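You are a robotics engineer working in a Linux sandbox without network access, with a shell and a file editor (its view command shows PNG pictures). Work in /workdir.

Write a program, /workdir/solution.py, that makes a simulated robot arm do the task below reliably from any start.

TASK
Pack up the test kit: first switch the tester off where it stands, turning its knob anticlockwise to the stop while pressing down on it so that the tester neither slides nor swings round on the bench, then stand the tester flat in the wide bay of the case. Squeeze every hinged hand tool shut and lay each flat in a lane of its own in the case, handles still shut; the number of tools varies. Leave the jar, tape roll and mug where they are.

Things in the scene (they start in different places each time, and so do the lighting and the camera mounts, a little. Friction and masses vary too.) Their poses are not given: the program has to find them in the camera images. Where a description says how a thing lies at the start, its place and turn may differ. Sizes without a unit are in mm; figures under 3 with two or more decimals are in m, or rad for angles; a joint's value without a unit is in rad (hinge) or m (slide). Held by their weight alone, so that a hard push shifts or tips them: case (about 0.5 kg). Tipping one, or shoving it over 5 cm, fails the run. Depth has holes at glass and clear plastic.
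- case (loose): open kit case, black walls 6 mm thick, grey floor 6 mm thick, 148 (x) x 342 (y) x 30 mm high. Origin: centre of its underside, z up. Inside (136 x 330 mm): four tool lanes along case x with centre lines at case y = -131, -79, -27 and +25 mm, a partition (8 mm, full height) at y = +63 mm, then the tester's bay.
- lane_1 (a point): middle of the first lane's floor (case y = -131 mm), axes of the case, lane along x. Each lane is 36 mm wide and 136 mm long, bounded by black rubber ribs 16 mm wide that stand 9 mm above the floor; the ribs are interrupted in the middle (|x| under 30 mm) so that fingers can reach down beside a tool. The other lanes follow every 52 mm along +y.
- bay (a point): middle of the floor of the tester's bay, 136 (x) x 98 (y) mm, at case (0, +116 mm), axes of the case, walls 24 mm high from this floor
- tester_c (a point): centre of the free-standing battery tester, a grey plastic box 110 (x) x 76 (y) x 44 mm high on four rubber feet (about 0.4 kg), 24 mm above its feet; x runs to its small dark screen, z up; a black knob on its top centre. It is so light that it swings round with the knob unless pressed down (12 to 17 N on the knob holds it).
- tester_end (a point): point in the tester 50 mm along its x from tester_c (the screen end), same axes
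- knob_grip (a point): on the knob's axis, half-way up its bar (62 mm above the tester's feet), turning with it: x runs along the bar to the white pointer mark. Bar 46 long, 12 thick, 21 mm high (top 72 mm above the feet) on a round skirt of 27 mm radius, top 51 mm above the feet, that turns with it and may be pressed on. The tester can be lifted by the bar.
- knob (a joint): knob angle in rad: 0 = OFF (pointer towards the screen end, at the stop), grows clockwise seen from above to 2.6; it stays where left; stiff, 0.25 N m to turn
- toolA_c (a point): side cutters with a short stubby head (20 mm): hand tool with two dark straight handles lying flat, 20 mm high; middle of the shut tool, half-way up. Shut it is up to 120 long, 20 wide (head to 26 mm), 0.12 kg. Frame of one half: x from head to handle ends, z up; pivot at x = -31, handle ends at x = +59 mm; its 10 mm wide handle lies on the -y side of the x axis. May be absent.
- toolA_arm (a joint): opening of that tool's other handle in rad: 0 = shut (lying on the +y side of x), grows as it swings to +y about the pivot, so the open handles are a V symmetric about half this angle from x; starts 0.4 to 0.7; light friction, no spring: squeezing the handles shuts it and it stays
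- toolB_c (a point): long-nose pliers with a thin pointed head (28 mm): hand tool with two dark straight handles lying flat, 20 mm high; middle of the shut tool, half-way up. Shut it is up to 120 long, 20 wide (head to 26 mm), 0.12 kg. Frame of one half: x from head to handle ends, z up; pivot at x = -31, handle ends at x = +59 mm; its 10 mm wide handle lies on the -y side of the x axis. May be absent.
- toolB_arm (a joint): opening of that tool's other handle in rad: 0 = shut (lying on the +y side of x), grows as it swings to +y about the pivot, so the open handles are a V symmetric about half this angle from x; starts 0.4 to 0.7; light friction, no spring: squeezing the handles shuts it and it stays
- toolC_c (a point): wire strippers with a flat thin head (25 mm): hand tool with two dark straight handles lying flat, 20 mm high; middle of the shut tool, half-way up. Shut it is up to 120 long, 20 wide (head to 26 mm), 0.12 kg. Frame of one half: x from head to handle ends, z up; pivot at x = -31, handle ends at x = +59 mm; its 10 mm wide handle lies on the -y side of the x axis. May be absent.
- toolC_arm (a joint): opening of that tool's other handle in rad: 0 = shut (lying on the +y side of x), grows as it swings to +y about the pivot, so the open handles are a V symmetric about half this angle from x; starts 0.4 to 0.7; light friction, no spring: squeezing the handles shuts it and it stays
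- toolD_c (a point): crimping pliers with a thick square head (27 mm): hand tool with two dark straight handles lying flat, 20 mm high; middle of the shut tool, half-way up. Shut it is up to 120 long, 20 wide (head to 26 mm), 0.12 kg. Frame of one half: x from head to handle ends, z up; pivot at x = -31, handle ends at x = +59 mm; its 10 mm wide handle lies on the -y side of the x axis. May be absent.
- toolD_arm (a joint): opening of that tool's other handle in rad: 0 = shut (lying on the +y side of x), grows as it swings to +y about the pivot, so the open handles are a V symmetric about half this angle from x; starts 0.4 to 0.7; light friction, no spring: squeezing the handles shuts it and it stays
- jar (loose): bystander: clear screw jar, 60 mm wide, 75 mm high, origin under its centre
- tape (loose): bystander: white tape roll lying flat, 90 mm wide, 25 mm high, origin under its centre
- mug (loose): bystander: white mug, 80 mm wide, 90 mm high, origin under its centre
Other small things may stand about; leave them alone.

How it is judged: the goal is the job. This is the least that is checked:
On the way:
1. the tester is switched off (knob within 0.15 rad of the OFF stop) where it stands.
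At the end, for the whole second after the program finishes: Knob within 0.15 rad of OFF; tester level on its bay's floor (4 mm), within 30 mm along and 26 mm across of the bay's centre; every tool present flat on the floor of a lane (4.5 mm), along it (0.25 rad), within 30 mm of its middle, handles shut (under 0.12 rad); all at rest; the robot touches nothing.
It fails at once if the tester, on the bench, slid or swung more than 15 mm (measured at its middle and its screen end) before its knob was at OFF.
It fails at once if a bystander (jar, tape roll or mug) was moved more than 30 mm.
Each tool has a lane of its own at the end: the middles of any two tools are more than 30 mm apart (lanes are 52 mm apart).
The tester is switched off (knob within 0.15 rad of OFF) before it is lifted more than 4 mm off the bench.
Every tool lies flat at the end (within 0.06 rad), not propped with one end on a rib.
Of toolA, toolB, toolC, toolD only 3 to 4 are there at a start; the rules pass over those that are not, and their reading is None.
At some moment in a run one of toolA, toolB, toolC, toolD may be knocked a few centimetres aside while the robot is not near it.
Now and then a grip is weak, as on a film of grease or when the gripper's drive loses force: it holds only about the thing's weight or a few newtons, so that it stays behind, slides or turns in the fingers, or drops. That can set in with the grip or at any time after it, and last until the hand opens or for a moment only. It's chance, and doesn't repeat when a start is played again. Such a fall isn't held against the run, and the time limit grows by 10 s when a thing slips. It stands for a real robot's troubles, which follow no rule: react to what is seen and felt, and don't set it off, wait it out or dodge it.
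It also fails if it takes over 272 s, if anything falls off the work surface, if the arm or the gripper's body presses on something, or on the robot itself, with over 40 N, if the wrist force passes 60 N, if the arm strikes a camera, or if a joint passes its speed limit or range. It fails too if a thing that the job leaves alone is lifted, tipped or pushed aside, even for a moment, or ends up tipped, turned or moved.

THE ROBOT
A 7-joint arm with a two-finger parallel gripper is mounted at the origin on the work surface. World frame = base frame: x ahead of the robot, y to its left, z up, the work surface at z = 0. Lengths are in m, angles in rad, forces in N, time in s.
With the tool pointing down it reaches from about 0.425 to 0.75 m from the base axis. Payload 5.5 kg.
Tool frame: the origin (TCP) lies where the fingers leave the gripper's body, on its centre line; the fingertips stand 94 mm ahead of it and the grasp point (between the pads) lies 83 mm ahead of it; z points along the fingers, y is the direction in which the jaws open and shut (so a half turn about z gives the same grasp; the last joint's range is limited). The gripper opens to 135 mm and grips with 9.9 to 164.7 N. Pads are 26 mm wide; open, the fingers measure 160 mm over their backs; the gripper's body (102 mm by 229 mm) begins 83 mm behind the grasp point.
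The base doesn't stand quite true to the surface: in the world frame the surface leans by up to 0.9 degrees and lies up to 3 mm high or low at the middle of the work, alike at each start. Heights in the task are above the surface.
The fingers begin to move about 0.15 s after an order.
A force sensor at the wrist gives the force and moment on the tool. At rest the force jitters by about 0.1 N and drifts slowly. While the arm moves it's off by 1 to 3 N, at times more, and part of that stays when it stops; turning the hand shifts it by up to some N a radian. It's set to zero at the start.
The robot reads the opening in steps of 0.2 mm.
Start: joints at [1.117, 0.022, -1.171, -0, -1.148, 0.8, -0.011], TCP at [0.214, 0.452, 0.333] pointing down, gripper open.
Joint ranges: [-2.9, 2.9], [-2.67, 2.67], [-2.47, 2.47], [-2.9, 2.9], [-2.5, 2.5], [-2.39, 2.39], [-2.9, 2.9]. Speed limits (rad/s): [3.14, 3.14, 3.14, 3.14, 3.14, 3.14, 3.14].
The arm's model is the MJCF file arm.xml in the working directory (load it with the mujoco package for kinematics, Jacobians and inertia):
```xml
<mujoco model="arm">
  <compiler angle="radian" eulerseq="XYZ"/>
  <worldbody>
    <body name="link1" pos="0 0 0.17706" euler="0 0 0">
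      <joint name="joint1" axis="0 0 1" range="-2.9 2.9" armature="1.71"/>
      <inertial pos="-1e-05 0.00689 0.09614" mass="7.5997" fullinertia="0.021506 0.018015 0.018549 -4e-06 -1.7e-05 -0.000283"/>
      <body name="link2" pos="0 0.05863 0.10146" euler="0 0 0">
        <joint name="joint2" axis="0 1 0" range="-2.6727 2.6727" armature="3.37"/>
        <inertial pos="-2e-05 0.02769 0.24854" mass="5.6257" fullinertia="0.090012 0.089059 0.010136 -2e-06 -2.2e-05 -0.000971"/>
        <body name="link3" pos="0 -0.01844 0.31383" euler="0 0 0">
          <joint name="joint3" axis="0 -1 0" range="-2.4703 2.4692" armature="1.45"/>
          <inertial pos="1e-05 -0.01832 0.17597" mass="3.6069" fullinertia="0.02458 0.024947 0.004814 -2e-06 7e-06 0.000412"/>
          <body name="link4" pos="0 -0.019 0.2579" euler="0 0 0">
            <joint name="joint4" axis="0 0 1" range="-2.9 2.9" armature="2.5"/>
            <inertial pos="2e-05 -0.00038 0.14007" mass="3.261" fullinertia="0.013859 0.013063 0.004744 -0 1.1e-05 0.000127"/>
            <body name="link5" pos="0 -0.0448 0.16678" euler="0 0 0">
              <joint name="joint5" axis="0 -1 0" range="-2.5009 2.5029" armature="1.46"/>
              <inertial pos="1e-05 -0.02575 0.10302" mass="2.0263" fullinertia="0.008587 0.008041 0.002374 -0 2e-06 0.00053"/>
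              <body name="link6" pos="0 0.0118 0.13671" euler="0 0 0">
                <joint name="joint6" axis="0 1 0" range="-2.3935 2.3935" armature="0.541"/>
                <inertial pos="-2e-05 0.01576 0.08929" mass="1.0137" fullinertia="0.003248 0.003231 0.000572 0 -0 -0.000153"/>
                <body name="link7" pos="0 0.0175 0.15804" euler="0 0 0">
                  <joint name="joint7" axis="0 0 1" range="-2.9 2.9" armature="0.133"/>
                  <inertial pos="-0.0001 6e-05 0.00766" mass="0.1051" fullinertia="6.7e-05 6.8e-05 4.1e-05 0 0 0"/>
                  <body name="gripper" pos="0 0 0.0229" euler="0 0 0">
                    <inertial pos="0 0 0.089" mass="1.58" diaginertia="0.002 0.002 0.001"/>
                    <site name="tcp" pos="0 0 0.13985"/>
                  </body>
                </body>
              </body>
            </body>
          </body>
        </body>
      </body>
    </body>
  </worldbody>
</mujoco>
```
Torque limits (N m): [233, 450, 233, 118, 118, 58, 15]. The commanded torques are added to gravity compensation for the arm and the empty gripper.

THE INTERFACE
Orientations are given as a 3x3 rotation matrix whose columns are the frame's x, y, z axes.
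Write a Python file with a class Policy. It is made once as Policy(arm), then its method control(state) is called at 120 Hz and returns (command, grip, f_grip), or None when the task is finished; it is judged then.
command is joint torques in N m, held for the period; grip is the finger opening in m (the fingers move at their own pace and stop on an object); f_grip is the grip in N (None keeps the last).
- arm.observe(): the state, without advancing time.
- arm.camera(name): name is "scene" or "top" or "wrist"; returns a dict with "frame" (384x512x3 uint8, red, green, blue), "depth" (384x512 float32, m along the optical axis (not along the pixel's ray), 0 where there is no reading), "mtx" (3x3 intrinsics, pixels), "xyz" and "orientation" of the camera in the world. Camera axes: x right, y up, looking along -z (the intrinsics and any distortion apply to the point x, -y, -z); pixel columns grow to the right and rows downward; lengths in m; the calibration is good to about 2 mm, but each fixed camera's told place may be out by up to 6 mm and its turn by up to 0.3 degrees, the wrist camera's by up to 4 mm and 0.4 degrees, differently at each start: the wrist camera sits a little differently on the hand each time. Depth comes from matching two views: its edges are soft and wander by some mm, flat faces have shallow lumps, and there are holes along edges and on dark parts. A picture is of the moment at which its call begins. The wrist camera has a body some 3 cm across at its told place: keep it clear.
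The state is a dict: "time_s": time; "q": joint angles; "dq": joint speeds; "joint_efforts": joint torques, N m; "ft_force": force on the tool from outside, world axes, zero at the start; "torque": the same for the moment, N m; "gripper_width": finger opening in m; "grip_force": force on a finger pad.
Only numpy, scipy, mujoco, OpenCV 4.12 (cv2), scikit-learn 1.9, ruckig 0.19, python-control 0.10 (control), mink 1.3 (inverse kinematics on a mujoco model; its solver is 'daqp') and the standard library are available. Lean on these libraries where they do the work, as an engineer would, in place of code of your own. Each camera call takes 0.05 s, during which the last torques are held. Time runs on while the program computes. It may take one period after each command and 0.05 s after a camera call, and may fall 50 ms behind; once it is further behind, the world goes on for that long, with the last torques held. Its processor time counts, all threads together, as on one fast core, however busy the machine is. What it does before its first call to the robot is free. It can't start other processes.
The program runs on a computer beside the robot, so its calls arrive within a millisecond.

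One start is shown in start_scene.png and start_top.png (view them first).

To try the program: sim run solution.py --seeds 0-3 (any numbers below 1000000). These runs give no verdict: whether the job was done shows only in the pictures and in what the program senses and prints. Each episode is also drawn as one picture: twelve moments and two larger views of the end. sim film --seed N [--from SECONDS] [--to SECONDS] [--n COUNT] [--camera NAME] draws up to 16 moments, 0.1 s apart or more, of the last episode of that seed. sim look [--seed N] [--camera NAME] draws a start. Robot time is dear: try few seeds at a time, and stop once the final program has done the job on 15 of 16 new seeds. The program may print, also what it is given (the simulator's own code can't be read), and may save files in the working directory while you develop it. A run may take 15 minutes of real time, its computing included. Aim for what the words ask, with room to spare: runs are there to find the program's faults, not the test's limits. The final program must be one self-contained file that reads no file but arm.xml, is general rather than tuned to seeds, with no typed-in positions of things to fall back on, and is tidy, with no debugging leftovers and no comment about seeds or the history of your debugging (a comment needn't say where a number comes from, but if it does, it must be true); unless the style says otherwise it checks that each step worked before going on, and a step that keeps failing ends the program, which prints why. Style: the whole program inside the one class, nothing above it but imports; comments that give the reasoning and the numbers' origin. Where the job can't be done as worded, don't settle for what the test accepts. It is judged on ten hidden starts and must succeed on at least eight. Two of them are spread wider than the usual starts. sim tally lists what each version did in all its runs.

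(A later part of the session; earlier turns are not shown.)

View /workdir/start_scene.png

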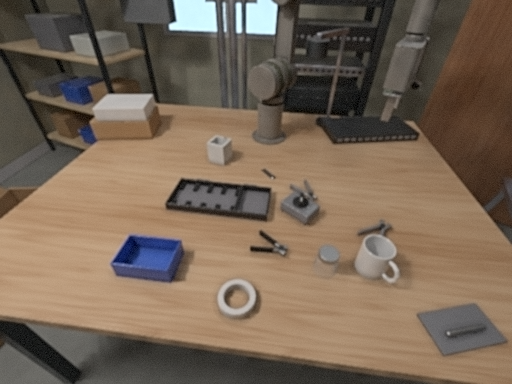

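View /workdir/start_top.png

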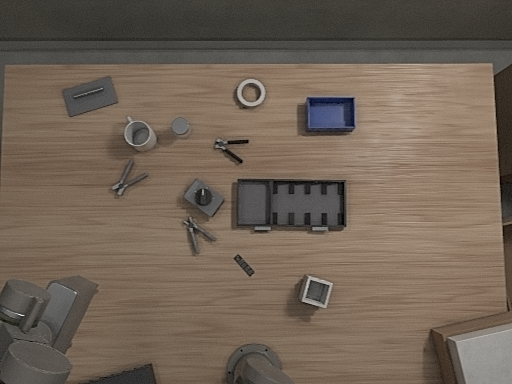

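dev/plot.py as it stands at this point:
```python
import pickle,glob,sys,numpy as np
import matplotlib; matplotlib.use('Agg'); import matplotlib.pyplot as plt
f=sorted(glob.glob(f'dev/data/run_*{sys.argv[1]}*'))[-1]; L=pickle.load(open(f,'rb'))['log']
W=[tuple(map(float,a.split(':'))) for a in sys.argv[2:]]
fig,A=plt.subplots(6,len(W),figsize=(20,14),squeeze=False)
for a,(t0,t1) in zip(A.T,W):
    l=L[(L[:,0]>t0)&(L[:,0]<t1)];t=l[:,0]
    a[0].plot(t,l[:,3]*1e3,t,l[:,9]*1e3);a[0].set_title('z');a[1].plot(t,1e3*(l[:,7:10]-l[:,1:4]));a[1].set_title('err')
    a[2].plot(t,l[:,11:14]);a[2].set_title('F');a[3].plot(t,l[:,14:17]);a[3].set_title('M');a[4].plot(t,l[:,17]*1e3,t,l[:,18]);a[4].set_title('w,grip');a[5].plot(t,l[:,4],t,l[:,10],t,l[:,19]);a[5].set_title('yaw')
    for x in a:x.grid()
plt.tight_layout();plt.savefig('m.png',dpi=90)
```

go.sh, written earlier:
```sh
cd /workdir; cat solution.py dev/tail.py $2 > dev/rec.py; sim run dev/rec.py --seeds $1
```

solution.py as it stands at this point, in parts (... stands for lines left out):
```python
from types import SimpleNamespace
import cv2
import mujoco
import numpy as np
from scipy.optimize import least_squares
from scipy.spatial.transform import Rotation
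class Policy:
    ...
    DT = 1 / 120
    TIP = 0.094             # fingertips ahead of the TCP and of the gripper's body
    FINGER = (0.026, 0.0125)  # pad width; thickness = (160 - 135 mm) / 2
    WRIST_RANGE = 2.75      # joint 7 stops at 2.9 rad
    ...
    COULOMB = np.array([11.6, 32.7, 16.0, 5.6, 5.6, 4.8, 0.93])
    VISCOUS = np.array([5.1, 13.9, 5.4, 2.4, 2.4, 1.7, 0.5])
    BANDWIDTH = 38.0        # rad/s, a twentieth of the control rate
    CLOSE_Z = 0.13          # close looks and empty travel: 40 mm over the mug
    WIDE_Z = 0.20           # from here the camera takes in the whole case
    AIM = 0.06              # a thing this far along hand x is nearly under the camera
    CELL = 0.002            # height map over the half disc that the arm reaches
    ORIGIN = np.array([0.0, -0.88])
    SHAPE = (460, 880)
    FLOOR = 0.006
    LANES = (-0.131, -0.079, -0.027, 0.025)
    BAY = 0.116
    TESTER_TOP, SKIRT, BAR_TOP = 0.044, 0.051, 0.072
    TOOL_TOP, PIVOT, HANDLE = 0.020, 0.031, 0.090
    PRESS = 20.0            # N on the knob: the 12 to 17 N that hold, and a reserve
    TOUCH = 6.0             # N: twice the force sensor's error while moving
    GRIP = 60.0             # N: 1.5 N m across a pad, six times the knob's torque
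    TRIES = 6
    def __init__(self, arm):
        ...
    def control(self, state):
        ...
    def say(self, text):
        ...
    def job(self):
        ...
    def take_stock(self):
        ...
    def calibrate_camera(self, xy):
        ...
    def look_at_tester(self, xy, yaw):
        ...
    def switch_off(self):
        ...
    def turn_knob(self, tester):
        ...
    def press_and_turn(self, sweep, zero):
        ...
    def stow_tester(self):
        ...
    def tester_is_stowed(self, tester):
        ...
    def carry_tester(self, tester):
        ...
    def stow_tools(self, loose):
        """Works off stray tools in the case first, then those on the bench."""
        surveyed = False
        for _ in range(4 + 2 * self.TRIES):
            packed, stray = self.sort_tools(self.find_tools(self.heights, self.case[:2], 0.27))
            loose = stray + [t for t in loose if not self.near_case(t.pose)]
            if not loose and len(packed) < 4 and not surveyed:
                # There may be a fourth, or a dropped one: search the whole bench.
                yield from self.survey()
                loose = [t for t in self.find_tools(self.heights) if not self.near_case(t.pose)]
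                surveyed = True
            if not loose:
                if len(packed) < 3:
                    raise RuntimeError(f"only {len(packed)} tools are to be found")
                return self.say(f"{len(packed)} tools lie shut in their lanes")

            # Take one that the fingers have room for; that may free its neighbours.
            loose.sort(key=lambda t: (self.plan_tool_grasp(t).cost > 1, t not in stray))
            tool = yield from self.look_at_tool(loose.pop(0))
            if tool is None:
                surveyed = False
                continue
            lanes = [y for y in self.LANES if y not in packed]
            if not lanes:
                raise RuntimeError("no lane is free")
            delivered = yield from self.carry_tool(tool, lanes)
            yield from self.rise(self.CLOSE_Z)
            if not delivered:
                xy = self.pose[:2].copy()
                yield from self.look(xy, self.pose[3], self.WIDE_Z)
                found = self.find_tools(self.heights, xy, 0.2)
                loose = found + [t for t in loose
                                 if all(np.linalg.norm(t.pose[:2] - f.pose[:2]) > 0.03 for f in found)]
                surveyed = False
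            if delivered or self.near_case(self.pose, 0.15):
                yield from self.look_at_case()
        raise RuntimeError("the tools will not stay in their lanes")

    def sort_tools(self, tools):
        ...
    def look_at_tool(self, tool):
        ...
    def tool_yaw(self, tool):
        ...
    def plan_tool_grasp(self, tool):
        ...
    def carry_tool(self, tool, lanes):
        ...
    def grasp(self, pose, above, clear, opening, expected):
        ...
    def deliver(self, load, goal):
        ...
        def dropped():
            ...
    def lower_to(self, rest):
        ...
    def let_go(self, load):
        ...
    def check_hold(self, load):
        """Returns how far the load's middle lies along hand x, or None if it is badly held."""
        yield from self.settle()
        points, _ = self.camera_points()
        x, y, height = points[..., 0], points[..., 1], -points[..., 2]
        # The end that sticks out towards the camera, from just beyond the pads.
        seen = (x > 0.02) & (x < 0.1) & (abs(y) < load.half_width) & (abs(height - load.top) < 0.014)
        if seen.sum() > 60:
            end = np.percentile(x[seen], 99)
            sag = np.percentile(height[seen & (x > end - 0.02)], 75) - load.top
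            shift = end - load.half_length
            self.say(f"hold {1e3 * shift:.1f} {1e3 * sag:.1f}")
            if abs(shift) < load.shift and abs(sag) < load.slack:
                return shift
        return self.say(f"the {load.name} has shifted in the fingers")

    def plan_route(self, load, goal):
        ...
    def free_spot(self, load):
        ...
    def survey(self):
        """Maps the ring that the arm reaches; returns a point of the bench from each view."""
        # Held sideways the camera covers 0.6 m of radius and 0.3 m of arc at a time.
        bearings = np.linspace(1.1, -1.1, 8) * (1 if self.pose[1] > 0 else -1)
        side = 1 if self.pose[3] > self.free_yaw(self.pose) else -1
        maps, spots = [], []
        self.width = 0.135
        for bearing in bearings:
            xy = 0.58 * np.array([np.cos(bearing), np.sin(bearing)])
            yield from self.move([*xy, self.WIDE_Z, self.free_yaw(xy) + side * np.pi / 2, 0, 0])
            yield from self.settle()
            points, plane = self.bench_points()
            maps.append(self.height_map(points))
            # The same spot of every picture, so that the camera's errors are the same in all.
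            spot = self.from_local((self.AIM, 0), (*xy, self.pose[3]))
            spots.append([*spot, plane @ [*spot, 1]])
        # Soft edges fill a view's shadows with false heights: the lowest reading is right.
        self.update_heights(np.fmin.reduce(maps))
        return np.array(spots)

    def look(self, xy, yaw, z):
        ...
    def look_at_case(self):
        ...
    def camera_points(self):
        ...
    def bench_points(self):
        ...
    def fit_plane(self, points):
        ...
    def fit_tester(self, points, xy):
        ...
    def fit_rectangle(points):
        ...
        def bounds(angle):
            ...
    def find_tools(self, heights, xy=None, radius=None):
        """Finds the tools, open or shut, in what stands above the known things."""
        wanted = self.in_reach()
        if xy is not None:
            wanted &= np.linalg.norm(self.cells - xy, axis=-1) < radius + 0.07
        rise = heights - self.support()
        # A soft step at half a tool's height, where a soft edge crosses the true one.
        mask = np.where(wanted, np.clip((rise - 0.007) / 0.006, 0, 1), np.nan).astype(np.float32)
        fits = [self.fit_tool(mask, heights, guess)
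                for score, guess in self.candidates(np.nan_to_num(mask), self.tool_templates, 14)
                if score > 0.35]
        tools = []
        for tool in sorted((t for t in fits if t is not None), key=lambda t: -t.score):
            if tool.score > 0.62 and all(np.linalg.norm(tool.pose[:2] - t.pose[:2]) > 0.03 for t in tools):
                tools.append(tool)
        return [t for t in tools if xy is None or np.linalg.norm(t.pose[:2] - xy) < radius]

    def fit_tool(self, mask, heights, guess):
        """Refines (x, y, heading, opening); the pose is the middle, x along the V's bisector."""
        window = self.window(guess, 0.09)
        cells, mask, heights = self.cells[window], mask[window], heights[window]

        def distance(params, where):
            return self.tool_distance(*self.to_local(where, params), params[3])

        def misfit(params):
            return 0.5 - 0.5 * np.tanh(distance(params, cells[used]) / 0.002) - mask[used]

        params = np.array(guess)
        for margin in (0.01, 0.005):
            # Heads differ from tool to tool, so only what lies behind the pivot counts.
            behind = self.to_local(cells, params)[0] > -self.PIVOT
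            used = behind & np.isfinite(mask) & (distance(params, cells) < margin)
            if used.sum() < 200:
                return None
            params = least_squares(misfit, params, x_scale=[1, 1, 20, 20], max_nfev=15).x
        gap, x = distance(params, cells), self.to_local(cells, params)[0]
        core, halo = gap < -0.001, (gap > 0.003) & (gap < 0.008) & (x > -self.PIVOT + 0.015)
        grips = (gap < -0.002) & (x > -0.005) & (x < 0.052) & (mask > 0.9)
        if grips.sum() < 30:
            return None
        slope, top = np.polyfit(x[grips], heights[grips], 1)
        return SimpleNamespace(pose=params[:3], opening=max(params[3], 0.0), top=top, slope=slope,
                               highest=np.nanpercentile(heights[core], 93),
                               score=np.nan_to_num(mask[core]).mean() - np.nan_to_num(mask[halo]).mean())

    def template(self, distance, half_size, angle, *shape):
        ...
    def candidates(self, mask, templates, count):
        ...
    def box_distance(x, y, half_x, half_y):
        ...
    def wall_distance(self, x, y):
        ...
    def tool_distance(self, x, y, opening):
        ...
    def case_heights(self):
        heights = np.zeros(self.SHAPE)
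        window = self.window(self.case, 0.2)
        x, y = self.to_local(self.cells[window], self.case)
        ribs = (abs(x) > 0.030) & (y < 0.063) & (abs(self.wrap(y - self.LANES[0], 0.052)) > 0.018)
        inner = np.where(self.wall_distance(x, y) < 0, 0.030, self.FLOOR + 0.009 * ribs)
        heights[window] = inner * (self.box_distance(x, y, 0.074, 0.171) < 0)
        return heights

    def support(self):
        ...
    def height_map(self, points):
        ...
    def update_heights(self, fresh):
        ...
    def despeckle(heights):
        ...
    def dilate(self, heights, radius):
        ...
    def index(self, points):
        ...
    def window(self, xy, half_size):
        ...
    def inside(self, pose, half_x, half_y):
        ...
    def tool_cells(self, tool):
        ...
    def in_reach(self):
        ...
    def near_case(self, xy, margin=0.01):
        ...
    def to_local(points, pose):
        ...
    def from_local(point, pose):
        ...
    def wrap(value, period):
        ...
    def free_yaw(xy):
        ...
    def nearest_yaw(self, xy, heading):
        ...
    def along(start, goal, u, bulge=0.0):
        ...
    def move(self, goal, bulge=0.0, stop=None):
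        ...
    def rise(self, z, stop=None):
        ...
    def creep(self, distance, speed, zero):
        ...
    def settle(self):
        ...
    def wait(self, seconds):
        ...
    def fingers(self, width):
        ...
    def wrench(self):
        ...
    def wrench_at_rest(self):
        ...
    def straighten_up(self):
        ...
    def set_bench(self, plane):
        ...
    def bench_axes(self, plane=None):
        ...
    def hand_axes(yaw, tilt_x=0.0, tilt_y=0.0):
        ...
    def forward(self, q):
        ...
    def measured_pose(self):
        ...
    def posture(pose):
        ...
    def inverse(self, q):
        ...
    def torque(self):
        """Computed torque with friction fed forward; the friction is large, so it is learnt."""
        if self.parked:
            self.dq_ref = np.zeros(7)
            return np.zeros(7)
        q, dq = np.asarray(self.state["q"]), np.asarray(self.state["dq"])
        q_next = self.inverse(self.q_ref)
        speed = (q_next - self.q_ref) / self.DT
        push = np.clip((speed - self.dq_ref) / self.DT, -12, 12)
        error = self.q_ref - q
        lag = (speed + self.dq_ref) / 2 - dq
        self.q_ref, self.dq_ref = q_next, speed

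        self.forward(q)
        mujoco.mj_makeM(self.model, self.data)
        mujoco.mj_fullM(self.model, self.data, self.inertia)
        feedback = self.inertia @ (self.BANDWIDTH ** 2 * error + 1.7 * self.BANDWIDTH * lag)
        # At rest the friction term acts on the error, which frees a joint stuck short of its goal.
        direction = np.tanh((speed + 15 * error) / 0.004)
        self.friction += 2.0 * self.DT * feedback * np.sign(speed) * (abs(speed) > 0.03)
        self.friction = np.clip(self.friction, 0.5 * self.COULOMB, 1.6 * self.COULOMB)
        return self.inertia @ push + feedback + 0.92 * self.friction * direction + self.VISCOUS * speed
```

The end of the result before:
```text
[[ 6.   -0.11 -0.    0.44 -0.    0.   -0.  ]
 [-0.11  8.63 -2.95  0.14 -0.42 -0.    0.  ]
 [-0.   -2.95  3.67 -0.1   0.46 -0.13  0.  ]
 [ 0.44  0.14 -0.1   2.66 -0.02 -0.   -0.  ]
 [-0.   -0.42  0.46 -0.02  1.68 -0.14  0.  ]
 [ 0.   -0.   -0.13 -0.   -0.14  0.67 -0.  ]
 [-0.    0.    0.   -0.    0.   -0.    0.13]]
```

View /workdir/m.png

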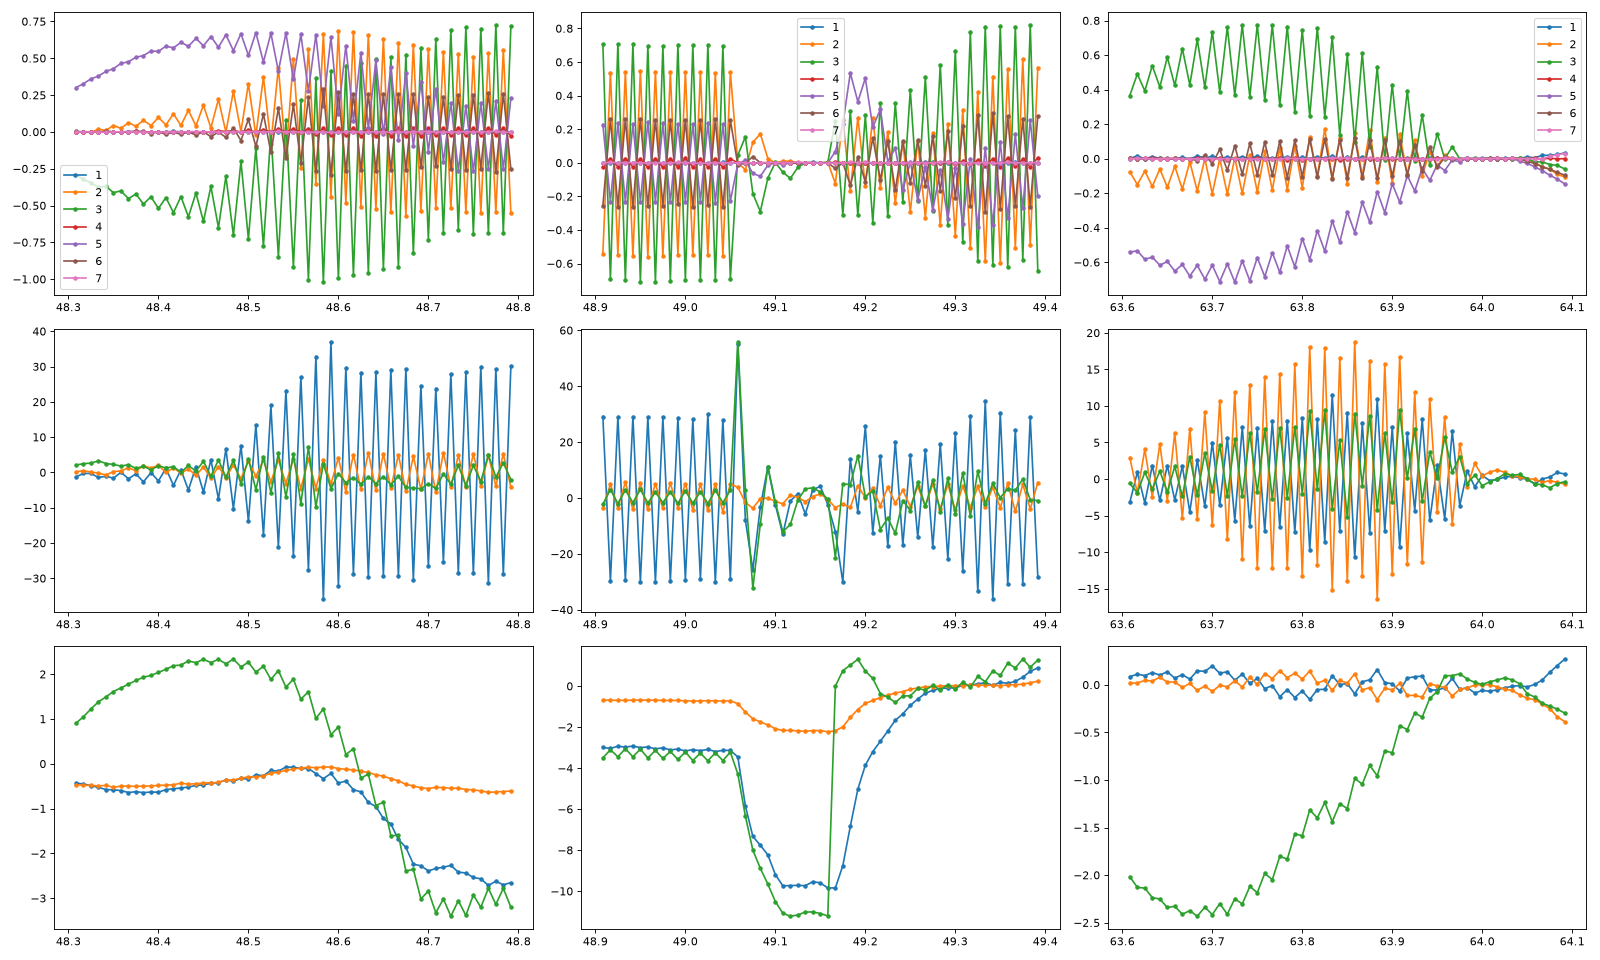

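```bash
cd /workdir; python - <<'EOF'
s=open('solution.py').read()
s=s.replace("""        feedback = self.inertia @ (self.BANDWIDTH ** 2 * error + 1.7 * self.BANDWIDTH * lag)
""","""        # The joints are elastic, so within one period only the motors' inertia answers a
        # torque; gains sized for the whole arm's inertia would make them chatter.
        mass = (self.inertia + np.diag(self.model.dof_armature)) / 2
        feedback = mass @ (self.BANDWIDTH ** 2 * error + 1.4 * self.BANDWIDTH * lag)
""")
s=s.replace("""        heights[window] = inner * (self.box_distance(x, y, 0.074, 0.171) < 0)
""","""        latches = self.box_distance(x + 0.080, abs(y) - 0.100, 0.008, 0.027) < 0  # as seen in the depth
        heights[window] = np.where(self.box_distance(x, y, 0.074, 0.171) < 0, inner, 0.026 * latches)
""")
s=s.replace("t not in stray))","not self.near_case(t.pose)))")
open('solution.py','w').write(s)
EOF
cat > dev/replay.py <<'EOF'
import sys; sys.path.insert(0,'.')
import pickle,glob,numpy as np,cv2,time
import matplotlib; matplotlib.use('Agg'); import matplotlib.pyplot as plt
from solution import Policy
np.set_printoptions(precision=4,suppress=True,linewidth=160)
class A:
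    def camera(s,n): return s.c
P=Policy(A())
def load(k='.'):
    R=pickle.load(open(sorted(glob.glob(f'dev/data/run_*{k}*'))[-1],'rb')); P.others=R['others']; return R
def use(c):
    P.arm.c=c; P.state=dict(q=c['q'],time_s=c['t']); P.bench=c['bench']; P.camera_shift=c['shift']; P.case=c['case']; P.tester=c['tester']; P.pose=c['pose']
def allfits(H):
    out=[]; f=P.fit_tool
    def g(*a):
        t=f(*a); out.append(t); return t
    P.fit_tool=g; tools=P.find_tools(H); del P.fit_tool
    return tools,[t for t in out if t is not None]
def show(ax,H,fits,c,r,vmax=.035):
    e=[P.ORIGIN[0],P.ORIGIN[0]+P.SHAPE[0]*P.CELL,P.ORIGIN[1],-P.ORIGIN[1]]
    ax.imshow(H.T,origin='lower',extent=e,vmin=0,vmax=vmax,cmap='turbo')
    for t in fits:
        w=P.window(t.pose,.08);C=P.cells[w]
        ax.contour(C[...,0],C[...,1],P.tool_distance(*P.to_local(C,t.pose),t.opening),[0],colors='w',linewidths=.7); ax.text(*t.pose[:2],f'{t.score:.2f}',color='m',clip_on=True)
    ax.set_xlim(c[0]-r,c[0]+r); ax.set_ylim(c[1]-r,c[1]+r)
EOF
cat > dev/v4.py <<'EOF'
from replay import *
R=load(); S=R['shots']; print([(i,round(c['t'],1),round(c['pose'][2],2)) for i,c in enumerate(S)])
fig,A=plt.subplots(2,3,figsize=(21,14))
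maps=[]
for c in S[:8]: use(c); maps.append(P.height_map(P.bench_points()[0]))
H=np.fmin.reduce(maps); use(S[8]); o=P.others; P.others=0*o; tools,fits=allfits(H); show(A[0,0],H,fits,(.45,0.05),.6,.06);show(A[0,1],H,fits,(.5,0.25),.25);P.others=o
print([(round(t.score,2),round(t.opening,2),round(t.top,4)) for t in fits])
for ax,i in zip(A.flat[2:],[-6,-4,-1,-1]):
    use(S[i]); H=P.height_map(P.bench_points()[0]); tools,fits=allfits(H); show(ax,H if ax is not A[1,2] else H-P.support(),fits,P.from_local((.06,0),P.pose[[0,1,3]]),.12 if i!=-1 else .21)
    print([(round(t.score,2),round(t.opening,2),round(t.top,4),round(t.highest,4),round(t.slope,2)) for t in fits])
plt.tight_layout();plt.savefig('m.png',dpi=90)
EOF
python dev/v4.py
```

View /workdir/m.png

```text
[(0, 2.6, np.float64(0.2)), (1, 3.8, np.float64(0.2)), (2, 5.0, np.float64(0.2)), (3, 6.2, np.float64(0.2)), (4, 7.4, np.float64(0.2)), (5, 8.7, np.float64(0.2)), (6, 9.9, np.float64(0.2)), (7, 11.1, np.float64(0.2)), (8, 15.0, np.float64(0.13)), (9, 18.6, np.float64(0.13)), (10, 28.5, np.float64(0.13)), (11, 30.6, np.float64(0.2)), (12, 32.5, np.float64(0.13)), (13, 36.5, np.float64(0.1)), (14, 38.4, np.float64(0.1)), (15, 43.3, np.float64(0.2)), (16, 44.4, np.float64(0.13)), (17, 47.0, np.float64(0.13)), (18, 51.6, np.float64(0.2)), (19, 53.1, np.float64(0.13)), (20, 57.6, np.float64(0.07)), (21, 60.1, np.float64(0.07)), (22, 65.1, np.float64(0.2))]
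[(np.float32(0.95), np.float64(0.49), np.float64(0.0188)), (np.float32(0.92), np.float64(0.45), np.float64(0.0188)), (np.float32(0.94), np.float64(0.55), np.float64(0.0192)), (np.float32(0.48), np.float64(0.06), np.float64(0.0539)), (np.float32(0.79), np.float64(0.67), np.float64(0.0181)), (np.float32(0.36), np.float64(0.06), np.float64(0.0562)), (np.float32(0.55), np.float64(0.06), np.float64(0.0453)), (np.float32(0.2), np.float64(0.17), np.float64(0.044)), (np.float32(0.54), np.float64(0.16), np.float64(0.0442)), (np.float32(0.55), np.float64(0.04), np.float64(0.036)), (np.float32(0.95), np.float64(0.5), np.float64(0.0189)), (np.float32(0.2), np.float64(0.16), np.float64(0.0472)), (np.float32(0.28), np.float64(0.06), np.float64(0.0637)), (np.float32(0.56), 0.0, np.float64(0.0484))]
[(np.float32(0.97), np.float64(0.57), np.float64(0.0189), np.float64(0.0199), np.float64(0.0)), (np.float32(0.98), np.float64(0.49), np.float64(0.0195), np.float64(0.02), np.float64(-0.01)), (np.float32(0.98), np.float64(0.49), np.float64(0.0195), np.float64(0.02), np.float64(-0.01)), (np.float32(0.97), np.float64(0.57), np.float64(0.0188), np.float64(0.0199), np.float64(0.0)), (np.float32(0.38), np.float64(0.68), np.float64(0.0189), np.float64(0.0198), np.float64(-0.05)), (np.float32(0.4), np.float64(0.66), np.float64(0.0185), np.float64(0.0198), np.float64(-0.03)), (np.float32(0.4), np.float64(0.54), np.float64(0.0195), np.float64(0.0198), np.float64(-0.04)), (np.float32(0.31), np.float64(0.06), np.float64(0.0655), np.float64(0.0752), np.float64(0.15)), (np.float32(0.29), np.float64(0.06), np.float64(0.0544), np.float64(0.0752), np.float64(0.45)), (np.float32(0.37), np.float64(0.65), np.float64(0.0194), np.float64(0.0197), np.float64(-0.04))]
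[(np.float32(0.98), np.float64(0.5), np.float64(0.019), np.float64(0.02), np.float64(0.0)), (np.float32(0.98), np.float64(0.57), np.float64(0.0197), np.float64(0.0201), np.float64(-0.01)), (np.float32(0.81), np.float64(0.68), np.float64(0.0194), np.float64(0.02), np.float64(-0.01)), (np.float32(0.98), np.float64(0.5), np.float64(0.019), np.float64(0.02), np.float64(0.0)), (np.float32(0.55), np.float64(0.46), np.float64(0.0193), np.float64(0.02), np.float64(-0.2)), (np.float32(0.64), 0.0, np.float64(0.0173), np.float64(0.0198), np.float64(-0.0)), (np.float32(0.51), np.float64(0.14), np.float64(0.0141), np.float64(0.0198), np.float64(0.11)), (np.float32(0.97), np.float64(0.56), np.float64(0.0197), np.float64(0.0201), np.float64(-0.0)), (np.float32(0.55), np.float64(0.69), np.float64(0.0198), np.float64(0.0198), np.float64(-0.01)), (np.float32(0.38), np.float64(0.6), np.float64(0.0185), np.float64(0.0199), np.float64(-0.01)), (np.float32(0.56), np.float64(0.4), np.float64(0.0167), np.float64(0.0199), np.float64(0.06)), (np.float32(0.37), np.float64(0.67), np.float64(0.0195), np.float64(0.0199), np.float64(-0.05)), (np.float32(0.55), np.float64(0.7), np.float64(0.0192), np.float64(0.0198), np.float64(-0.03)), (np.float32(0.45), 0.0, np.float64(0.0189), np.float64(0.0199), np.float64(-0.03))]
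[(np.float32(0.99), np.float64(0.04), np.float64(0.0244), np.float64(0.0261), np.float64(-0.03)), (np.float32(0.93), np.float64(0.03), np.float64(0.0248), np.float64(0.0261), np.float64(0.01)), (np.float32(0.99), np.float64(0.04), np.float64(0.0245), np.float64(0.0261), np.float64(-0.03)), (np.float32(0.87), np.float64(0.03), np.float64(0.0226), np.float64(0.026), np.float64(0.07))]
[(np.float32(0.99), np.float64(0.04), np.float64(0.0244), np.float64(0.0261), np.float64(-0.03)), (np.float32(0.94), np.float64(0.03), np.float64(0.0248), np.float64(0.0261), np.float64(0.01)), (np.float32(0.99), np.float64(0.04), np.float64(0.0245), np.float64(0.0261), np.float64(-0.03)), (np.float32(0.87), np.float64(0.03), np.float64(0.0226), np.float64(0.026), np.float64(0.07))]
```

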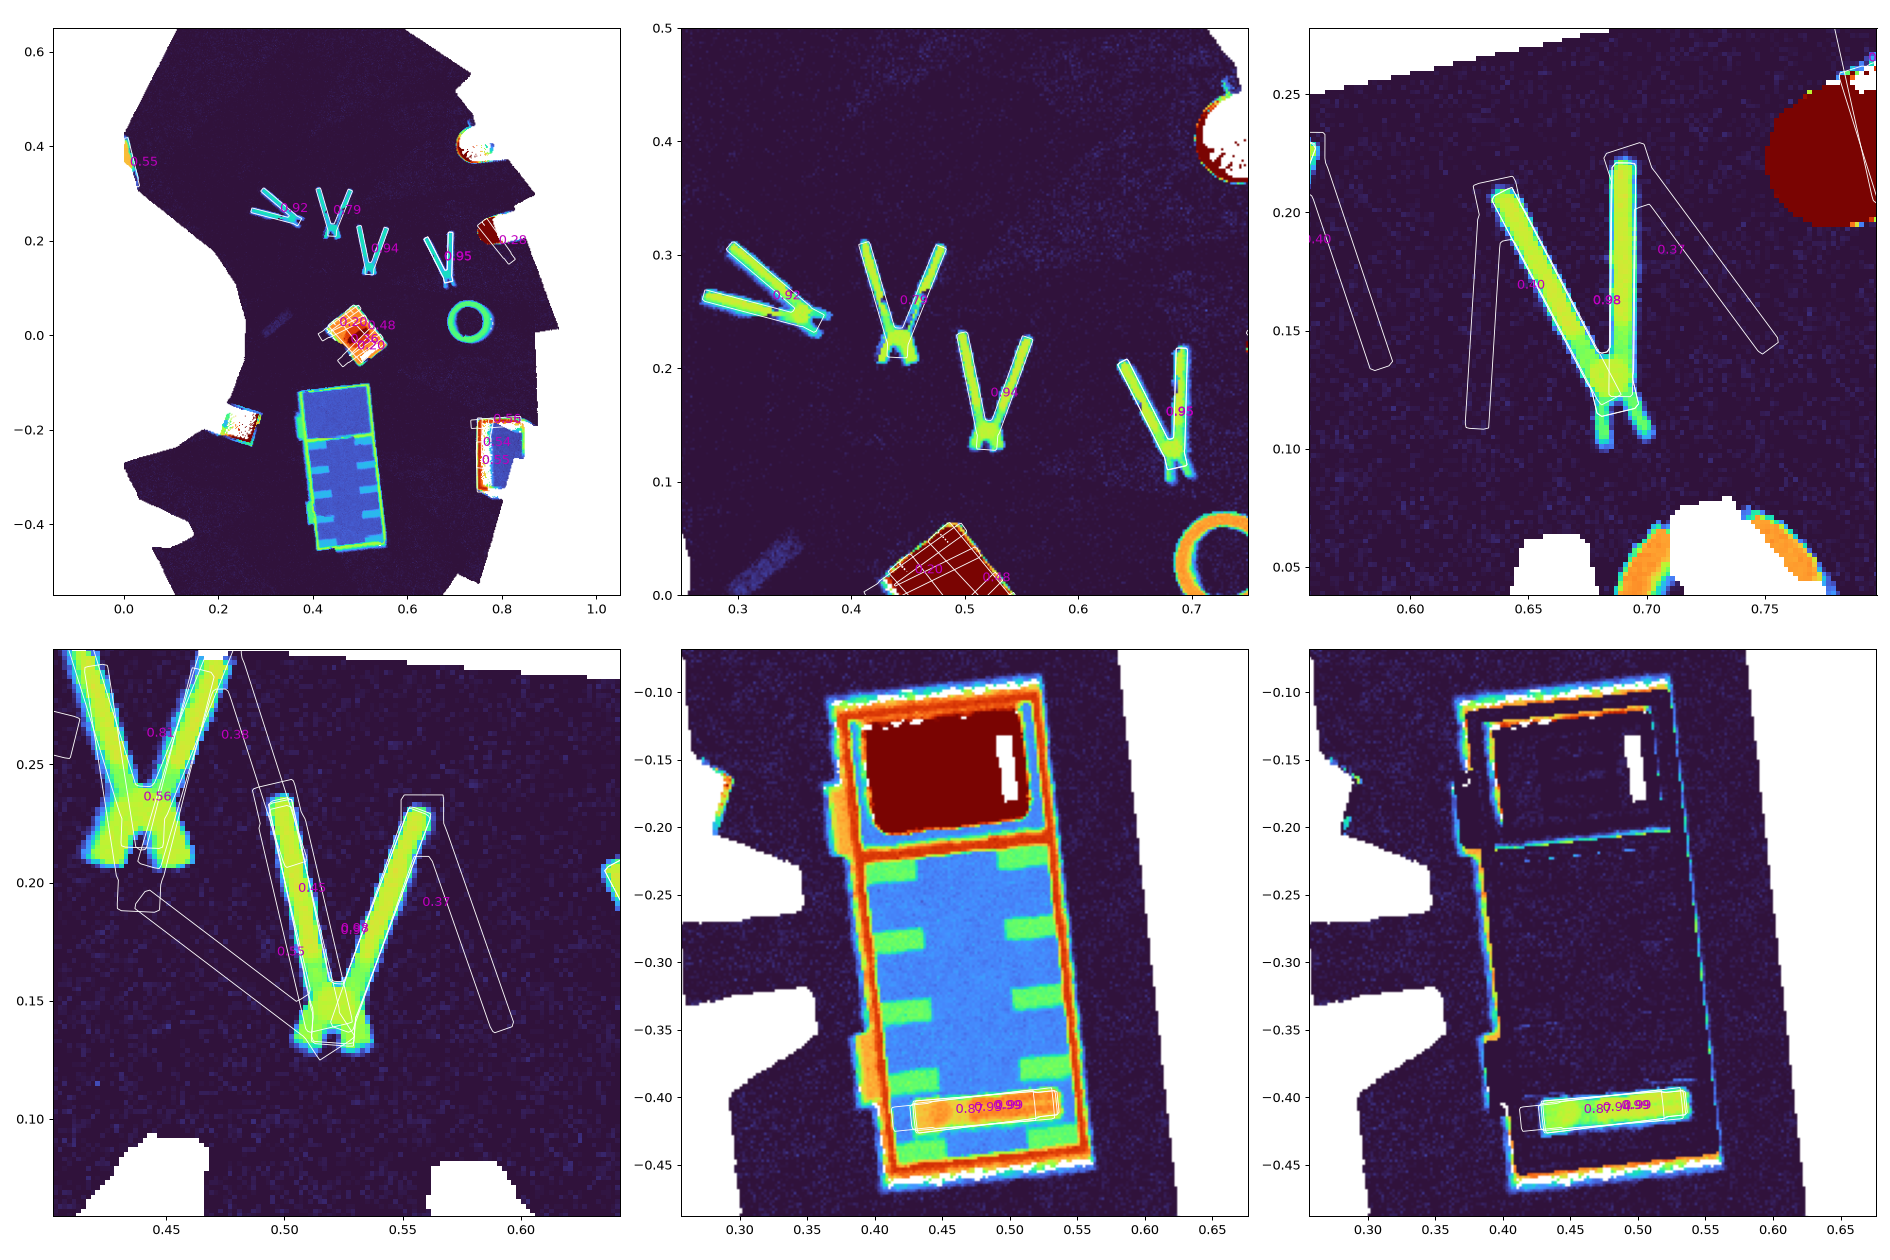

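```bash
cd /workdir; python - <<'EOF'
s=open('solution.py').read()
def rep(a,b):
    global s
    assert s.count(a)==1,a
    s=s.replace(a,b)
rep("""        maps, spots = [], []
""","""        merged, nearest, spots = np.full(self.SHAPE, np.nan), np.full(self.SHAPE, np.inf), []
""")
rep("xy = 0.58 * np.array","xy = 0.6 * np.array")
rep("""            maps.append(self.height_map(points))
""","")
rep("""        # Soft edges fill a view's shadows with false heights: the lowest reading is right.
        self.update_heights(np.fmin.reduce(maps))
""","""            # Each cell is taken from the view that looks most steeply down on it.
            heights, distance = self.height_map(points), np.linalg.norm(self.cells - spot, axis=-1)
            better = np.isfinite(heights) & (distance < nearest)
            merged[better], nearest[better] = heights[better], distance[better]
        self.update_heights(merged)
""")
rep("""        tools = []
        for tool in sorted((t for t in fits if t is not None), key=lambda t: -t.score):
            if tool.score > 0.62 and all(np.linalg.norm(tool.pose[:2] - t.pose[:2]) > 0.03 for t in tools):
                tools.append(tool)
""","""        tools = []
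        # Tools score over 0.9, a broad lump 0.5. Of fits to the same cells the best one stands.
        for tool in sorted((t for t in fits if t is not None and t.score > 0.75), key=lambda t: -t.score):
            if all((self.tool_distance(*self.to_local(tool.cells, t.pose), t.opening) < 0.002).mean() < 0.3
                   for t in tools):
                tools.append(tool)
""")
rep("""                               highest=np.nanpercentile(heights[core], 93),
                               score=np.nan_to_num(mask[core]).mean() - np.nan_to_num(mask[halo]).mean())""",
"""                               highest=np.nanpercentile(heights[core], 93), cells=cells[core],
                               score=np.nan_to_num(mask[core]).mean() - np.nan_to_num(mask[halo]).mean() / 2)""")
rep("end = np.percentile(x[seen], 99)","end = np.percentile(x[seen], 99) - 0.0015  # less the soft edge")
rep("""        return [t for t in tools if xy is None""","""        self.say(f"DBG {[(round(float(t.score),2), round(float(t.opening),2), round(1e3*float(t.highest),1)) for t in tools]} next {max([float(t.score) for t in fits if t is not None and all(np.linalg.norm(t.pose[:2]-u.pose[:2])>.06 for u in tools)]+[0]):.2f}")
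        return [t for t in tools if xy is None""")
open('solution.py','w').write(s)
EOF
bash dev/go.sh 1-2
```

```text
seed 1: ran (103.76 s, 4.26 s of it while the program computed)
  peaks (forces smoothed over 0.04 s; joint_speed as a share of its limit): {'wrist_N': 28.13, 'joint_speed': 0.54}
  printed:
       9.8 s  DBG [(0.98, 0.49, 20.2), (0.98, 0.56, 20.2), (0.98, 0.69, 20.1), (0.95, 0.44, 20.1)] next 0.71
       9.8 s  found the case, the tester and 4 tools
      16.7 s  camera corrected by [2.2 2. ] mm
      21.1 s  bench height corrected by 0.1 mm
      27.6 s  knob from 1.68 to 0.00 rad; tester slid 0.4 mm and swung 0.005 rad
      35.5 s  hold 0.6 0.6
      37.4 s  hold 0.6 0.6
      43.2 s  the tester stands in its bay
      43.2 s  DBG [] next 0.00
      45.8 s  DBG [(0.99, 0.49, 20.0), (0.94, 0.56, 20.0)] next 0.00
      50.0 s  hold -3.6 2.7
      52.5 s  hold -3.5 2.7
      57.7 s  DBG [(0.98, 0.03, 26.0)] next 0.00
      59.9 s  DBG [(0.98, 0.57, 20.1), (0.94, 0.69, 20.1)] next 0.00
      64.2 s  hold -4.1 2.7
      66.5 s  hold -4.1 2.7
      71.8 s  DBG [(1.0, 0.02, 26.2), (0.98, 0.03, 26.1)] next 0.00
      74.2 s  DBG [(0.98, 0.46, 20.2), (0.98, 0.69, 20.2)] next 0.00
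      78.9 s  hold -4.8 2.6
      81.4 s  hold -4.7 2.6
      86.7 s  DBG [(1.0, 0.02, 26.1), (0.99, 0.05, 26.2), (0.98, 0.03, 26.1)] next 0.00
      89.4 s  DBG [(0.97, 0.45, 20.2)] next 0.00
      94.0 s  hold -2.2 2.6
      96.4 s  hold -2.4 2.7
     101.7 s  DBG [(1.0, 0.0, 26.2), (1.0, 0.02, 26.1), (1.0, 0.01, 26.2), (0.97, 0.03, 26.1)] next 0.00
     101.7 s  4 tools lie shut in their lanes
     102.5 s  the kit is packed
    dev/data/run_1799218915.2.pkl friction [1.09 1.03 1.08 1.06 1.2  1.08 1.08] bench [-0.00752813 -0.00280554  0.00343252]
seed 2: ran (112.47 s, 4.24 s of it while the program computed)
  peaks (forces smoothed over 0.04 s; joint_speed as a share of its limit): {'wrist_N': 25.34, 'joint_speed': 0.54}
  printed:
       9.8 s  DBG [(1.0, 0.43, 20.1), (0.98, 0.53, 20.1), (0.98, 0.44, 20.2), (0.96, 0.61, 20.0), (0.77, 0.06, 51.1)] next 0.63
       9.8 s  found the case, the tester and 4 tools
      18.6 s  camera corrected by [ 3.4 -1.9] mm
      22.3 s  bench height corrected by -0.6 mm
      27.3 s  knob from 1.21 to -0.01 rad; tester slid 0.4 mm and swung -0.006 rad
      36.9 s  hold -1.5 0.2
      39.4 s  hold -1.4 0.2
      45.2 s  the tester stands in its bay
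      45.2 s  DBG [(0.83, 0.55, 20.0)] next 0.00
      48.6 s  DBG [(0.99, 0.43, 20.1), (0.98, 0.61, 20.0)] next 0.00
      53.1 s  hold -2.1 2.3
      56.0 s  hold -2.2 2.2
      63.9 s  DBG [(0.99, 0.05, 26.0), (0.79, 0.53, 20.0)] next 0.00
      66.8 s  DBG [(0.98, 0.44, 20.1), (0.88, 0.6, 19.9)] next 0.00
      71.4 s  hold -2.4 2.4
      74.3 s  hold -2.4 2.3
      79.3 s  DBG [(0.99, 0.02, 26.0), (0.99, 0.05, 26.0), (0.79, 0.53, 20.0)] next 0.54
      81.9 s  DBG [(0.97, 0.62, 20.1)] next 0.00
      86.4 s  hold -5.0 2.5
      88.8 s  hold -4.9 2.4
      94.1 s  DBG [(0.99, 0.02, 26.0), (0.99, 0.05, 25.9), (0.98, 0.0, 26.0), (0.81, 0.54, 20.1)] next 0.56
      97.5 s  DBG [(0.98, 0.54, 20.1)] next 0.00
     102.0 s  hold -3.6 2.3
     105.3 s  hold -3.7 2.3
     110.6 s  DBG [(1.0, 0.0, 26.1), (1.0, 0.02, 26.0), (0.99, 0.05, 26.0), (0.98, 0.01, 26.0)] next 0.00
     110.6 s  4 tools lie shut in their lanes
     111.2 s  the kit is packed
    dev/data/run_1799218927.3.pkl friction [1.09 1.1  1.09 1.06 1.14 1.09 1.09] bench [-0.00730361 -0.00272685  0.00339506]
seed 1 drawn, picture: /workdir/pics/film_5_1.png
seed 2 drawn, picture: /workdir/pics/film_5_2.png
2 run
```

View /workdir/pics/film_5_2.png

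```bash
cd /workdir; python dev/plot.py . 19:28 28:46 46:64 0:111
```

View /workdir/m.png

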